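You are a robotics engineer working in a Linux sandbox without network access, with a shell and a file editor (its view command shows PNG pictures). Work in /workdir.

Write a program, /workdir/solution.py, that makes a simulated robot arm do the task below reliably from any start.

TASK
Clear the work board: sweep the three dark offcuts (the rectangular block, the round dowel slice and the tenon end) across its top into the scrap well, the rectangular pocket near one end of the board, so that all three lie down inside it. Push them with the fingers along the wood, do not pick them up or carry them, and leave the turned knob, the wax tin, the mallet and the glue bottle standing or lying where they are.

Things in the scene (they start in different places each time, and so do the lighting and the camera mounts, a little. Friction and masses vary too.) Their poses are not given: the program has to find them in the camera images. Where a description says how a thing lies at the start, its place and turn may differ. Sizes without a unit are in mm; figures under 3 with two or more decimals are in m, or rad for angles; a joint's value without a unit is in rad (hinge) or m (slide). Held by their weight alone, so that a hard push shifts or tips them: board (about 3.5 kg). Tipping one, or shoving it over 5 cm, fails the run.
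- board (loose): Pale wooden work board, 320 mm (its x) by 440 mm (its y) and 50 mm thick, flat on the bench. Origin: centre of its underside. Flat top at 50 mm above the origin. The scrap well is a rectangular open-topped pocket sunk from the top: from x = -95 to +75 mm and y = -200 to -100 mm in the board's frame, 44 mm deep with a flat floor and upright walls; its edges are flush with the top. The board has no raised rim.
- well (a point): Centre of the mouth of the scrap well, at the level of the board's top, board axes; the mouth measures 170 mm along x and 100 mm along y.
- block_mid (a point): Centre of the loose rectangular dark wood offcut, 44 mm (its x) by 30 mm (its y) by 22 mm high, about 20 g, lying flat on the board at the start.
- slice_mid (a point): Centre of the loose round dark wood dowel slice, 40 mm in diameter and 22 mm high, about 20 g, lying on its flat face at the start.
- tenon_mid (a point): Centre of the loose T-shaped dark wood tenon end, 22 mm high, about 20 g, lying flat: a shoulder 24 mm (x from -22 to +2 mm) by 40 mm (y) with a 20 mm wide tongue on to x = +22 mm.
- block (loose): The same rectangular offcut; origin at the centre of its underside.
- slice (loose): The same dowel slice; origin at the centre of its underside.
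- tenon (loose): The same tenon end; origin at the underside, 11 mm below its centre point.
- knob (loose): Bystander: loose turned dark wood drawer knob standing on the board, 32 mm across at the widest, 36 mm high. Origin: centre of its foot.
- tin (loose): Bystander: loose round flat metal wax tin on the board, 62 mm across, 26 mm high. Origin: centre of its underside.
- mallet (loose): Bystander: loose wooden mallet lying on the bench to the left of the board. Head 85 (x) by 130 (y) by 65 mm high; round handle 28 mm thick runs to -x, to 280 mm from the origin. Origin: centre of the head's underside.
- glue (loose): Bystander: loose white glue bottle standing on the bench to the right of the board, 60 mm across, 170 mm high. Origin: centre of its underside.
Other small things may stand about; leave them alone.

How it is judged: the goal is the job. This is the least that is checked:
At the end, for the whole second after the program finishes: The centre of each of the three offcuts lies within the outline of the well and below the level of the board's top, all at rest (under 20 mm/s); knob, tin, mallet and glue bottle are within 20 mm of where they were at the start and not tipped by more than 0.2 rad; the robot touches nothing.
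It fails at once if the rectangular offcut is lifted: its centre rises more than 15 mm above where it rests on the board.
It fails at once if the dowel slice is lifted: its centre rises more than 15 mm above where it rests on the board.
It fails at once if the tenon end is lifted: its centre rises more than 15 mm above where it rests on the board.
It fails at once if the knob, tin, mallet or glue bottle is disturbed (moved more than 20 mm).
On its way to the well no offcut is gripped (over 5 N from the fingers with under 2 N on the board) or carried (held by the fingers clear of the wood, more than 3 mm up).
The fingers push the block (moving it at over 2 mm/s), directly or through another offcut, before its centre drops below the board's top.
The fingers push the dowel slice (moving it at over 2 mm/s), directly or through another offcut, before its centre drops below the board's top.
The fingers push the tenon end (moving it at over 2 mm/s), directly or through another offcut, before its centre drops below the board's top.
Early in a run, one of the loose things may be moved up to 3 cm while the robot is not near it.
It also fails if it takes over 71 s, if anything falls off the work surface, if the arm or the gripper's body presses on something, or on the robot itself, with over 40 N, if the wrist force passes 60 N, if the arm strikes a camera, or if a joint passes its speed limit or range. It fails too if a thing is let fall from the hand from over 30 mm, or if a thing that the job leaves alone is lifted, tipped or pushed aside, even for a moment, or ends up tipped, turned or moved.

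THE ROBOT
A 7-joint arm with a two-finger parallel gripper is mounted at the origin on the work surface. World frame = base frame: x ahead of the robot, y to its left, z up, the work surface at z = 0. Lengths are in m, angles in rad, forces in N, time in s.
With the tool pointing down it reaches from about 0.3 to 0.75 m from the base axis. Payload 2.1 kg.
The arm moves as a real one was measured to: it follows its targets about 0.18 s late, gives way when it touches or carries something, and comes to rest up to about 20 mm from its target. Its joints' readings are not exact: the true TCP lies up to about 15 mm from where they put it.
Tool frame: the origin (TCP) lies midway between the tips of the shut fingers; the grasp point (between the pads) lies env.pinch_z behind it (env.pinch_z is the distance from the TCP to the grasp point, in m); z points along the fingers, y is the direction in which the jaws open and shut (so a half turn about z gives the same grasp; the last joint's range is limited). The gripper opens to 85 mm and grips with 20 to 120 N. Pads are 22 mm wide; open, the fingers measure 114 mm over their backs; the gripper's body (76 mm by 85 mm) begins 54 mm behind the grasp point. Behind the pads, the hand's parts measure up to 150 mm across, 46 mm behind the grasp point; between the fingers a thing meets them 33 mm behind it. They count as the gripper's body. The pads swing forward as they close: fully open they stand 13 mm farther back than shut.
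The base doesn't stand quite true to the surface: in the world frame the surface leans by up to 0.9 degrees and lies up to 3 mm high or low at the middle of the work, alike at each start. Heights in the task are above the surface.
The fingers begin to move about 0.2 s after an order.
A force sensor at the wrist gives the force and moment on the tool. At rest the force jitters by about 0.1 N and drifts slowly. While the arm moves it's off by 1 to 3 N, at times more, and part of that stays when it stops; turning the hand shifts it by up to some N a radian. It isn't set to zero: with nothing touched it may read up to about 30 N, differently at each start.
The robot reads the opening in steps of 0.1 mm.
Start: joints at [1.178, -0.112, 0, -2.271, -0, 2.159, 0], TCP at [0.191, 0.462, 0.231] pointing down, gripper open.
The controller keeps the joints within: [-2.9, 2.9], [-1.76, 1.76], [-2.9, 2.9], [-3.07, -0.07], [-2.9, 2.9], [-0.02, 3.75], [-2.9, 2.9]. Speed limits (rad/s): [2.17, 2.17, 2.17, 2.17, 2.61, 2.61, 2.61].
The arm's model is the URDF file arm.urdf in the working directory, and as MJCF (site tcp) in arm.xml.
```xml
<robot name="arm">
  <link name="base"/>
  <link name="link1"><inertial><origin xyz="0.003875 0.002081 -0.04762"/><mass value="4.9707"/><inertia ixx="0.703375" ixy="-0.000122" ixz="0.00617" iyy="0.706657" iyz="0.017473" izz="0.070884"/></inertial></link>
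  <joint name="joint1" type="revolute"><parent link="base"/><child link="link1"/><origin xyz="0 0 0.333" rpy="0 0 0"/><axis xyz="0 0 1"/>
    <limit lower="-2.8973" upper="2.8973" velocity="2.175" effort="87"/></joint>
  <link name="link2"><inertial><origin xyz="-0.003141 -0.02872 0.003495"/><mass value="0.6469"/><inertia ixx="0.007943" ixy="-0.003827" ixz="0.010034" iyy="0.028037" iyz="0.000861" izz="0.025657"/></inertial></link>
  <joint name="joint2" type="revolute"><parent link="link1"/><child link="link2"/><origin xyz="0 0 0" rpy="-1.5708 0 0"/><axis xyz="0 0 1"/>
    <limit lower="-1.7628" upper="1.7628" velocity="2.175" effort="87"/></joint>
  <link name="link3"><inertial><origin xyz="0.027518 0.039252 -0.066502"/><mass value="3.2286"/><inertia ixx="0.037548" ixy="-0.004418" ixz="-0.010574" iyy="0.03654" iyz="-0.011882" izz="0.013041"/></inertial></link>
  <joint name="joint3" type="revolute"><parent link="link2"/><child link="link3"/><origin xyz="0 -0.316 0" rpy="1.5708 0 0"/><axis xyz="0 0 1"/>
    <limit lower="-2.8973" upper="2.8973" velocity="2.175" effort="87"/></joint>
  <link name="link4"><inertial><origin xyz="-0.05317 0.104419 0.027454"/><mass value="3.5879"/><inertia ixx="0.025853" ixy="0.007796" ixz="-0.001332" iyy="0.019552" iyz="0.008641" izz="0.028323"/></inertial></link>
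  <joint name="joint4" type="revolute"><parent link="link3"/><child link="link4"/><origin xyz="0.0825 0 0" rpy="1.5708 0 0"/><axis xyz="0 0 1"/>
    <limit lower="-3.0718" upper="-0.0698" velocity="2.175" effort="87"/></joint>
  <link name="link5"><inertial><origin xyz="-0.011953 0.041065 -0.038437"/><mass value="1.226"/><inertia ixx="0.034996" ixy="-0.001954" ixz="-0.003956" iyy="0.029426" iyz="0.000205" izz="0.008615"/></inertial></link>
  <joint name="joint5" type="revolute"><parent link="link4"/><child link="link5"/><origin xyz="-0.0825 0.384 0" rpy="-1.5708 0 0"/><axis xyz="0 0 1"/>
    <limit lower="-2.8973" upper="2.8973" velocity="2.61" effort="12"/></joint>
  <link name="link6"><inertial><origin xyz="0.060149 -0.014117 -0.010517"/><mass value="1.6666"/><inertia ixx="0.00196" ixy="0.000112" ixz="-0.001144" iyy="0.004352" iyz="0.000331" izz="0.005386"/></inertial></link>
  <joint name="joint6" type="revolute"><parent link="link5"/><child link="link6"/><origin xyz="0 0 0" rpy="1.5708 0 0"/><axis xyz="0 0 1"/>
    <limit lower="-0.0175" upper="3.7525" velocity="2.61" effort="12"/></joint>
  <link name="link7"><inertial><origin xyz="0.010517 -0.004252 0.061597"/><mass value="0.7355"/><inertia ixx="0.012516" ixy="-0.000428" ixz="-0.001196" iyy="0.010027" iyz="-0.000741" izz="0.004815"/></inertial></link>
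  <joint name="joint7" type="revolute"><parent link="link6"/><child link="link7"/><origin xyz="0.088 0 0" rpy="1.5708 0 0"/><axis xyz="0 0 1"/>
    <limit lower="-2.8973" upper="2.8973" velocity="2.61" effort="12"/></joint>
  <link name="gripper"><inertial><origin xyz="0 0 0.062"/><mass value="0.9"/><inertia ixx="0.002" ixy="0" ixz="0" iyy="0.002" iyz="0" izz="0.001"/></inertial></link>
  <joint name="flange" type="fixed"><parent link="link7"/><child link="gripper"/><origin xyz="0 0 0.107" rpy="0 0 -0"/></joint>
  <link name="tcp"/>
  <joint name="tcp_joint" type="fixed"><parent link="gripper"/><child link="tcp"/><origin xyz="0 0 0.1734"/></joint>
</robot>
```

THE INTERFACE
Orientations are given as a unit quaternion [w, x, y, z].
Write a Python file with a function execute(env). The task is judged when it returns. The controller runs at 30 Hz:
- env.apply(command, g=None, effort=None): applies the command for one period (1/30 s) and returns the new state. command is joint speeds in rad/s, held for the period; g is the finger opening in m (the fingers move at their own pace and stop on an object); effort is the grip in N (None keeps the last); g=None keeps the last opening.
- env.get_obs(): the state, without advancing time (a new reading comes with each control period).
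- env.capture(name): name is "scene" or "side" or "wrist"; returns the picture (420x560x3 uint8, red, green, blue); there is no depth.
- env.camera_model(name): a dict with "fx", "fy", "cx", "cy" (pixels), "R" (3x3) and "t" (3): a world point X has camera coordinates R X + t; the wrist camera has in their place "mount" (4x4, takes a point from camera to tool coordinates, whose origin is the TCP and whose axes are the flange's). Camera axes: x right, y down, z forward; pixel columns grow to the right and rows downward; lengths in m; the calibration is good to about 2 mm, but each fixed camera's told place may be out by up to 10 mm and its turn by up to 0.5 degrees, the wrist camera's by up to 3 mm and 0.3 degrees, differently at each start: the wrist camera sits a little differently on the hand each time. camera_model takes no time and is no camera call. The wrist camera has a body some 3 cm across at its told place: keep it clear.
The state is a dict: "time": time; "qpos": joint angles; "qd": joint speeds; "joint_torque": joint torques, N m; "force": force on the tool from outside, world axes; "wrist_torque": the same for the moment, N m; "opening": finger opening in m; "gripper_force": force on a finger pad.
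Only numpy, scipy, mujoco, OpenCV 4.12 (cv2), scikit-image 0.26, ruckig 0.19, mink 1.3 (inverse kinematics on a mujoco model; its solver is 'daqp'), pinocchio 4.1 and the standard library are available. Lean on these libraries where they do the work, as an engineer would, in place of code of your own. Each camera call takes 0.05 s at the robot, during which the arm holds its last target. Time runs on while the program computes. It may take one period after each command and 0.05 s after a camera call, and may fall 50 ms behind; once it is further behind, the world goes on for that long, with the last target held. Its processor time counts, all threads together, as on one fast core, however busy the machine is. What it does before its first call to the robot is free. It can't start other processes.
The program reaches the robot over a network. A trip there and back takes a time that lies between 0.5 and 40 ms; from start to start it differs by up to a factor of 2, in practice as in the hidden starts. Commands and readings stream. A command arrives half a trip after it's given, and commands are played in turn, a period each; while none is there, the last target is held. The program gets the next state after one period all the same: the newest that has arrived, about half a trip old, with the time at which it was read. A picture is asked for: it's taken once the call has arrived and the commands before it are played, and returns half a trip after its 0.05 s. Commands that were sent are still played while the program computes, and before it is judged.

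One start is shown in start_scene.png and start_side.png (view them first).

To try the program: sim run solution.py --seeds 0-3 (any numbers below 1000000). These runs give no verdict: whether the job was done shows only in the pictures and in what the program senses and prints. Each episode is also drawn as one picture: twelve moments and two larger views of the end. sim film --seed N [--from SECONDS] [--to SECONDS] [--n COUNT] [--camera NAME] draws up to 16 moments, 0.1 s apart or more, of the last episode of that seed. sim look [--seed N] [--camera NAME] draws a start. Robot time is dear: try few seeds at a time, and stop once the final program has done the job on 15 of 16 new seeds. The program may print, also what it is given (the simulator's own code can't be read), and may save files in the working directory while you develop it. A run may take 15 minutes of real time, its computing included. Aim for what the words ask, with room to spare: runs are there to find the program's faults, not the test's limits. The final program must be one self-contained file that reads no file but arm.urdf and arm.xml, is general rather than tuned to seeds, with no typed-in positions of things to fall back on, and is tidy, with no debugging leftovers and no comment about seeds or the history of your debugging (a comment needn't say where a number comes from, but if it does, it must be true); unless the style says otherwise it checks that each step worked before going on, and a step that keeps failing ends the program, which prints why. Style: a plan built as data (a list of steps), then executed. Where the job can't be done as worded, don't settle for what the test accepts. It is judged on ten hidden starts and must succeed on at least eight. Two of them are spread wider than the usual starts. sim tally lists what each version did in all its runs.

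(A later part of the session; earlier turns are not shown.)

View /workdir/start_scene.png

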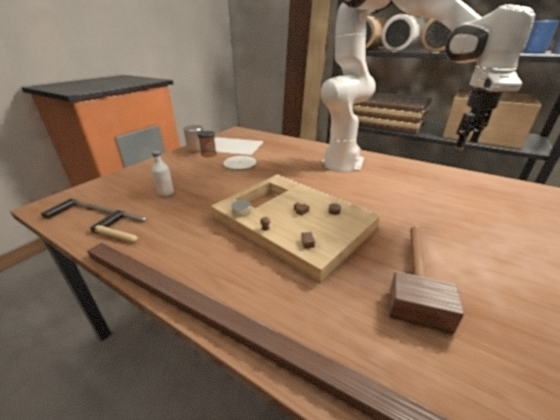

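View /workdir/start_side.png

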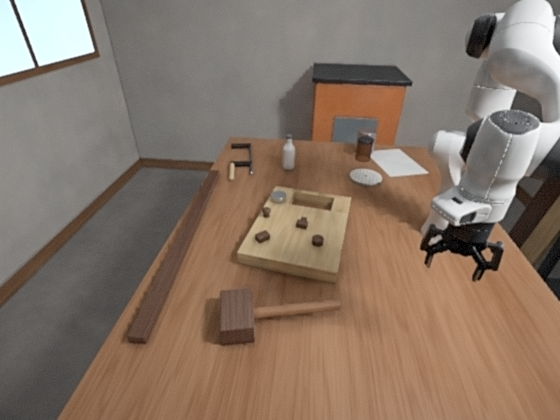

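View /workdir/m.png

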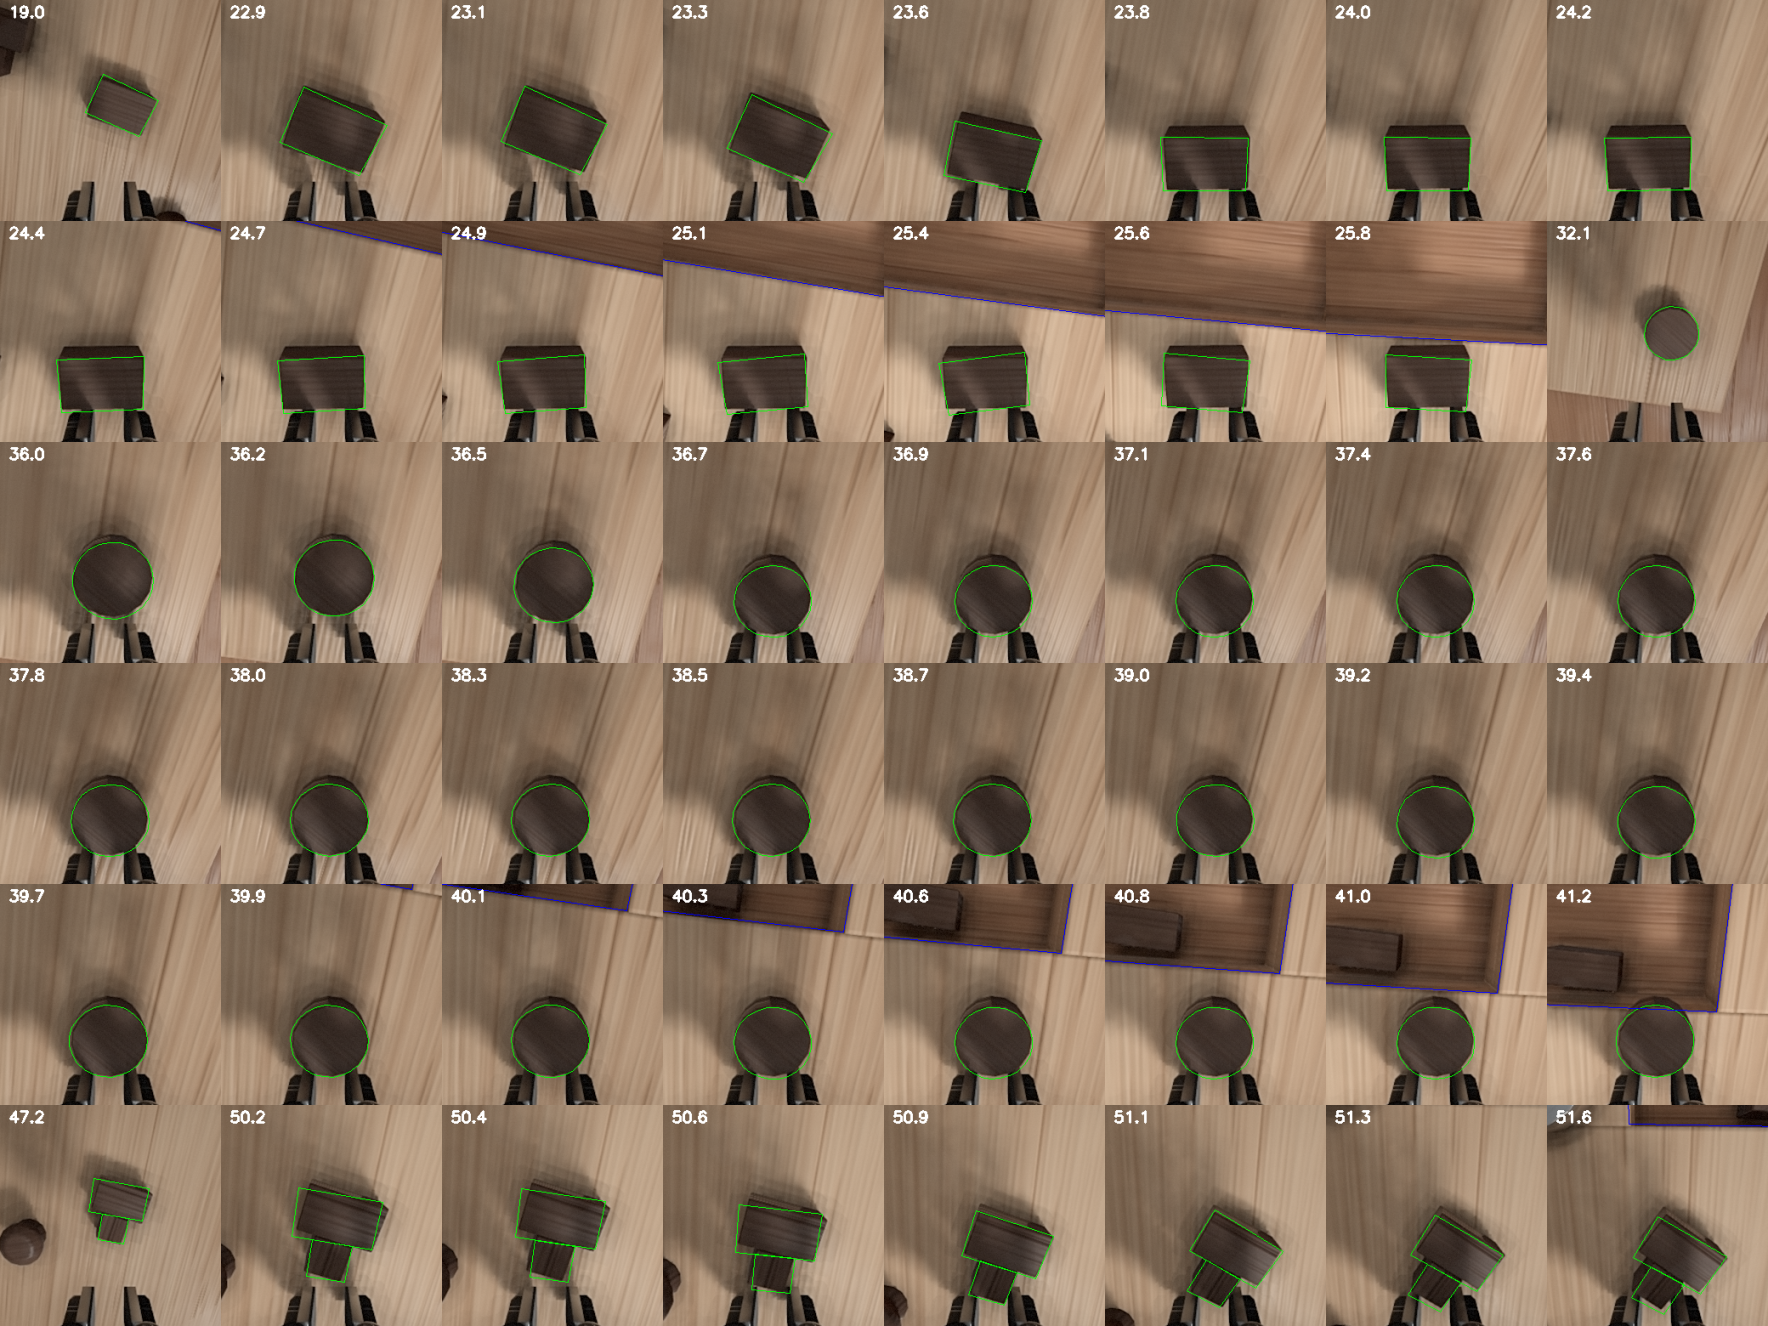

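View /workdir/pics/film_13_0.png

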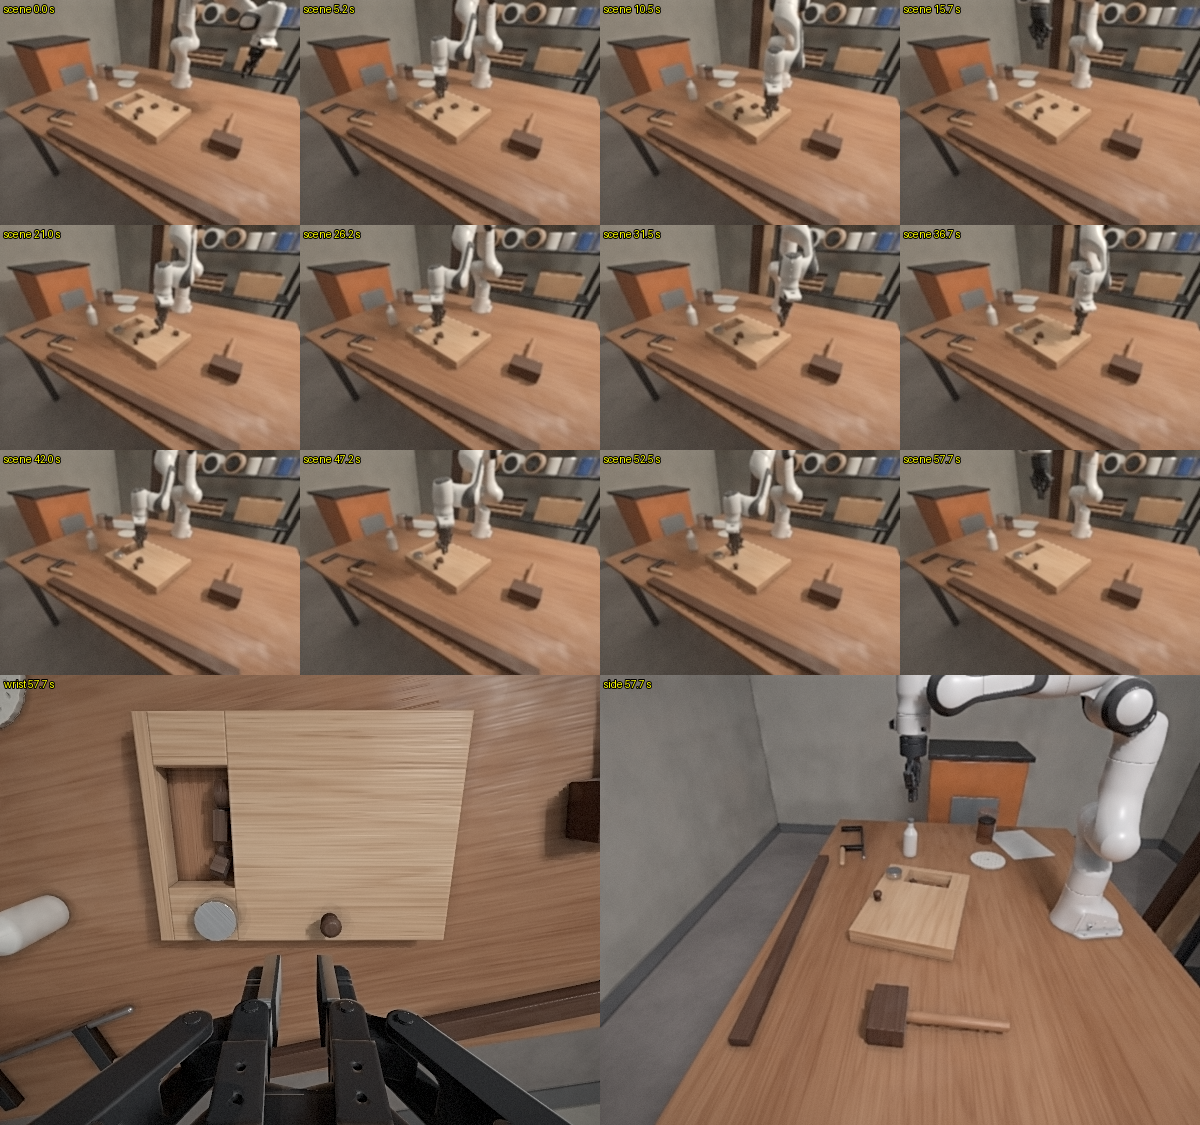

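```bash
cd /workdir; cat > drop.py <<'E'
import mujoco,numpy as np,sys
from multiprocessing import Pool
G={'block':'<geom type="box" size=".022 .015 .011" mass=".02"/>','slice':'<geom type="cylinder" size=".02 .011" mass=".02"/>',
'tenon':'<geom type="box" size=".012 .02 .011" pos="-.0065 0 0" mass=".014"/><geom type="box" size=".01 .01 .011" pos=".0155 0 0" mass=".006"/>'}
def run(a):
    name,v,seed=a; r=np.random.default_rng(seed); mu=r.uniform(.25,.65); th=r.uniform(0,6.28); h=r.uniform(-.25,.25)
    m=mujoco.MjModel.from_xml_string(f'''<mujoco><compiler angle="radian"/><option timestep=".002" cone="elliptic" integrator="implicitfast"/><default><geom friction="{mu} .005 .0001" solref="{r.choice([.005,.01])} 1"/></default><worldbody>
    <geom type="box" size=".2 .2 .022" pos="0 .2 -.022"/><geom type="box" size=".2 .2 .01" pos="0 0 -.054"/><geom type="box" size=".2 .01 .022" pos="0 -.11 -.022"/>
    <geom type="box" size=".01 .05 .022" pos=".095 -.05 -.022"/><geom type="box" size=".01 .05 .022" pos="-.095 -.05 -.022"/>
    <body pos="{-.13*np.sin(h)*-1} {.13*np.cos(h)} .027" euler="0 0 {-h}" gravcomp="1"><joint type="slide" axis="0 -1 0"/><geom type="box" size=".004 .011 .019" pos=".0125 0 0" mass="1" friction="1"/><geom type="box" size=".004 .011 .019" pos="-.0125 0 0" mass="1" friction="1"/></body>
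    <body pos="{.088*np.sin(h)} {.088*np.cos(h)} .011" euler="0 0 {th}"><freejoint/>{G[name]}</body></worldbody></mujoco>''')
    d=mujoco.MjData(m); s=0; zmax=0
    for i in range(2500):
        y=d.xpos[1][1] if i else 1
        want=.06 if y>.085 else (v if y>-0.005 else 0)
        s+=np.clip(want-s,-.003,.002); d.qvel[0]=s; mujoco.mj_step(m,d); zmax=max(zmax,d.qpos[3])
    return abs(d.xmat[2][8])>.95,d.qpos[2],d.qpos[3]+.044,zmax-.011,np.linalg.norm(d.qvel[1:4])
if __name__=='__main__':
  with Pool(4) as p:
    for v in (.06,.1,.14,.18,.22,.26,.3,.35):
        o=''
        for n in G:
            R=np.array(p.map(run,[(n,v,s) for s in range(40)])); o+=' | %s flat %.2f y %.0f z %.0f up %.1f'%(n,R[:,0].mean(),R[:,1].mean()*1e3,R[:,2].mean()*1e3,R[:,3].max()*1e3)
        print(v,o)
E
python drop.py
```

View /workdir/pics/film_13_1.png

```text
0.06  | block flat 0.20 y -27 z 14 up 0.2 | slice flat 0.12 y -22 z 19 up 0.3 | tenon flat 0.25 y -27 z 18 up 0.2
0.1  | block flat 0.28 y -34 z 14 up 0.3 | slice flat 0.53 y -41 z 15 up 0.5 | tenon flat 0.40 y -38 z 17 up 0.4
0.14  | block flat 0.33 y -42 z 14 up 0.4 | slice flat 0.97 y -64 z 11 up 0.7 | tenon flat 0.40 y -45 z 17 up 0.5
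0.18  | block flat 0.17 y -42 z 15 up 0.6 | slice flat 0.85 y -65 z 12 up 1.1 | tenon flat 0.38 y -47 z 17 up 0.6
0.22  | block flat 0.35 y -51 z 14 up 0.9 | slice flat 0.68 y -65 z 14 up 0.8 | tenon flat 0.38 y -49 z 17 up 0.8
0.26  | block flat 0.38 y -55 z 14 up 0.8 | slice flat 0.55 y -65 z 15 up 1.1 | tenon flat 0.40 y -50 z 17 up 0.9
0.3  | block flat 0.33 y -59 z 15 up 1.2 | slice flat 0.40 y -65 z 16 up 1.2 | tenon flat 0.38 y -55 z 17 up 1.3
0.35  | block flat 0.38 y -61 z 14 up 1.2 | slice flat 0.42 y -61 z 16 up 1.2 | tenon flat 0.40 y -50 z 17 up 2.7
```

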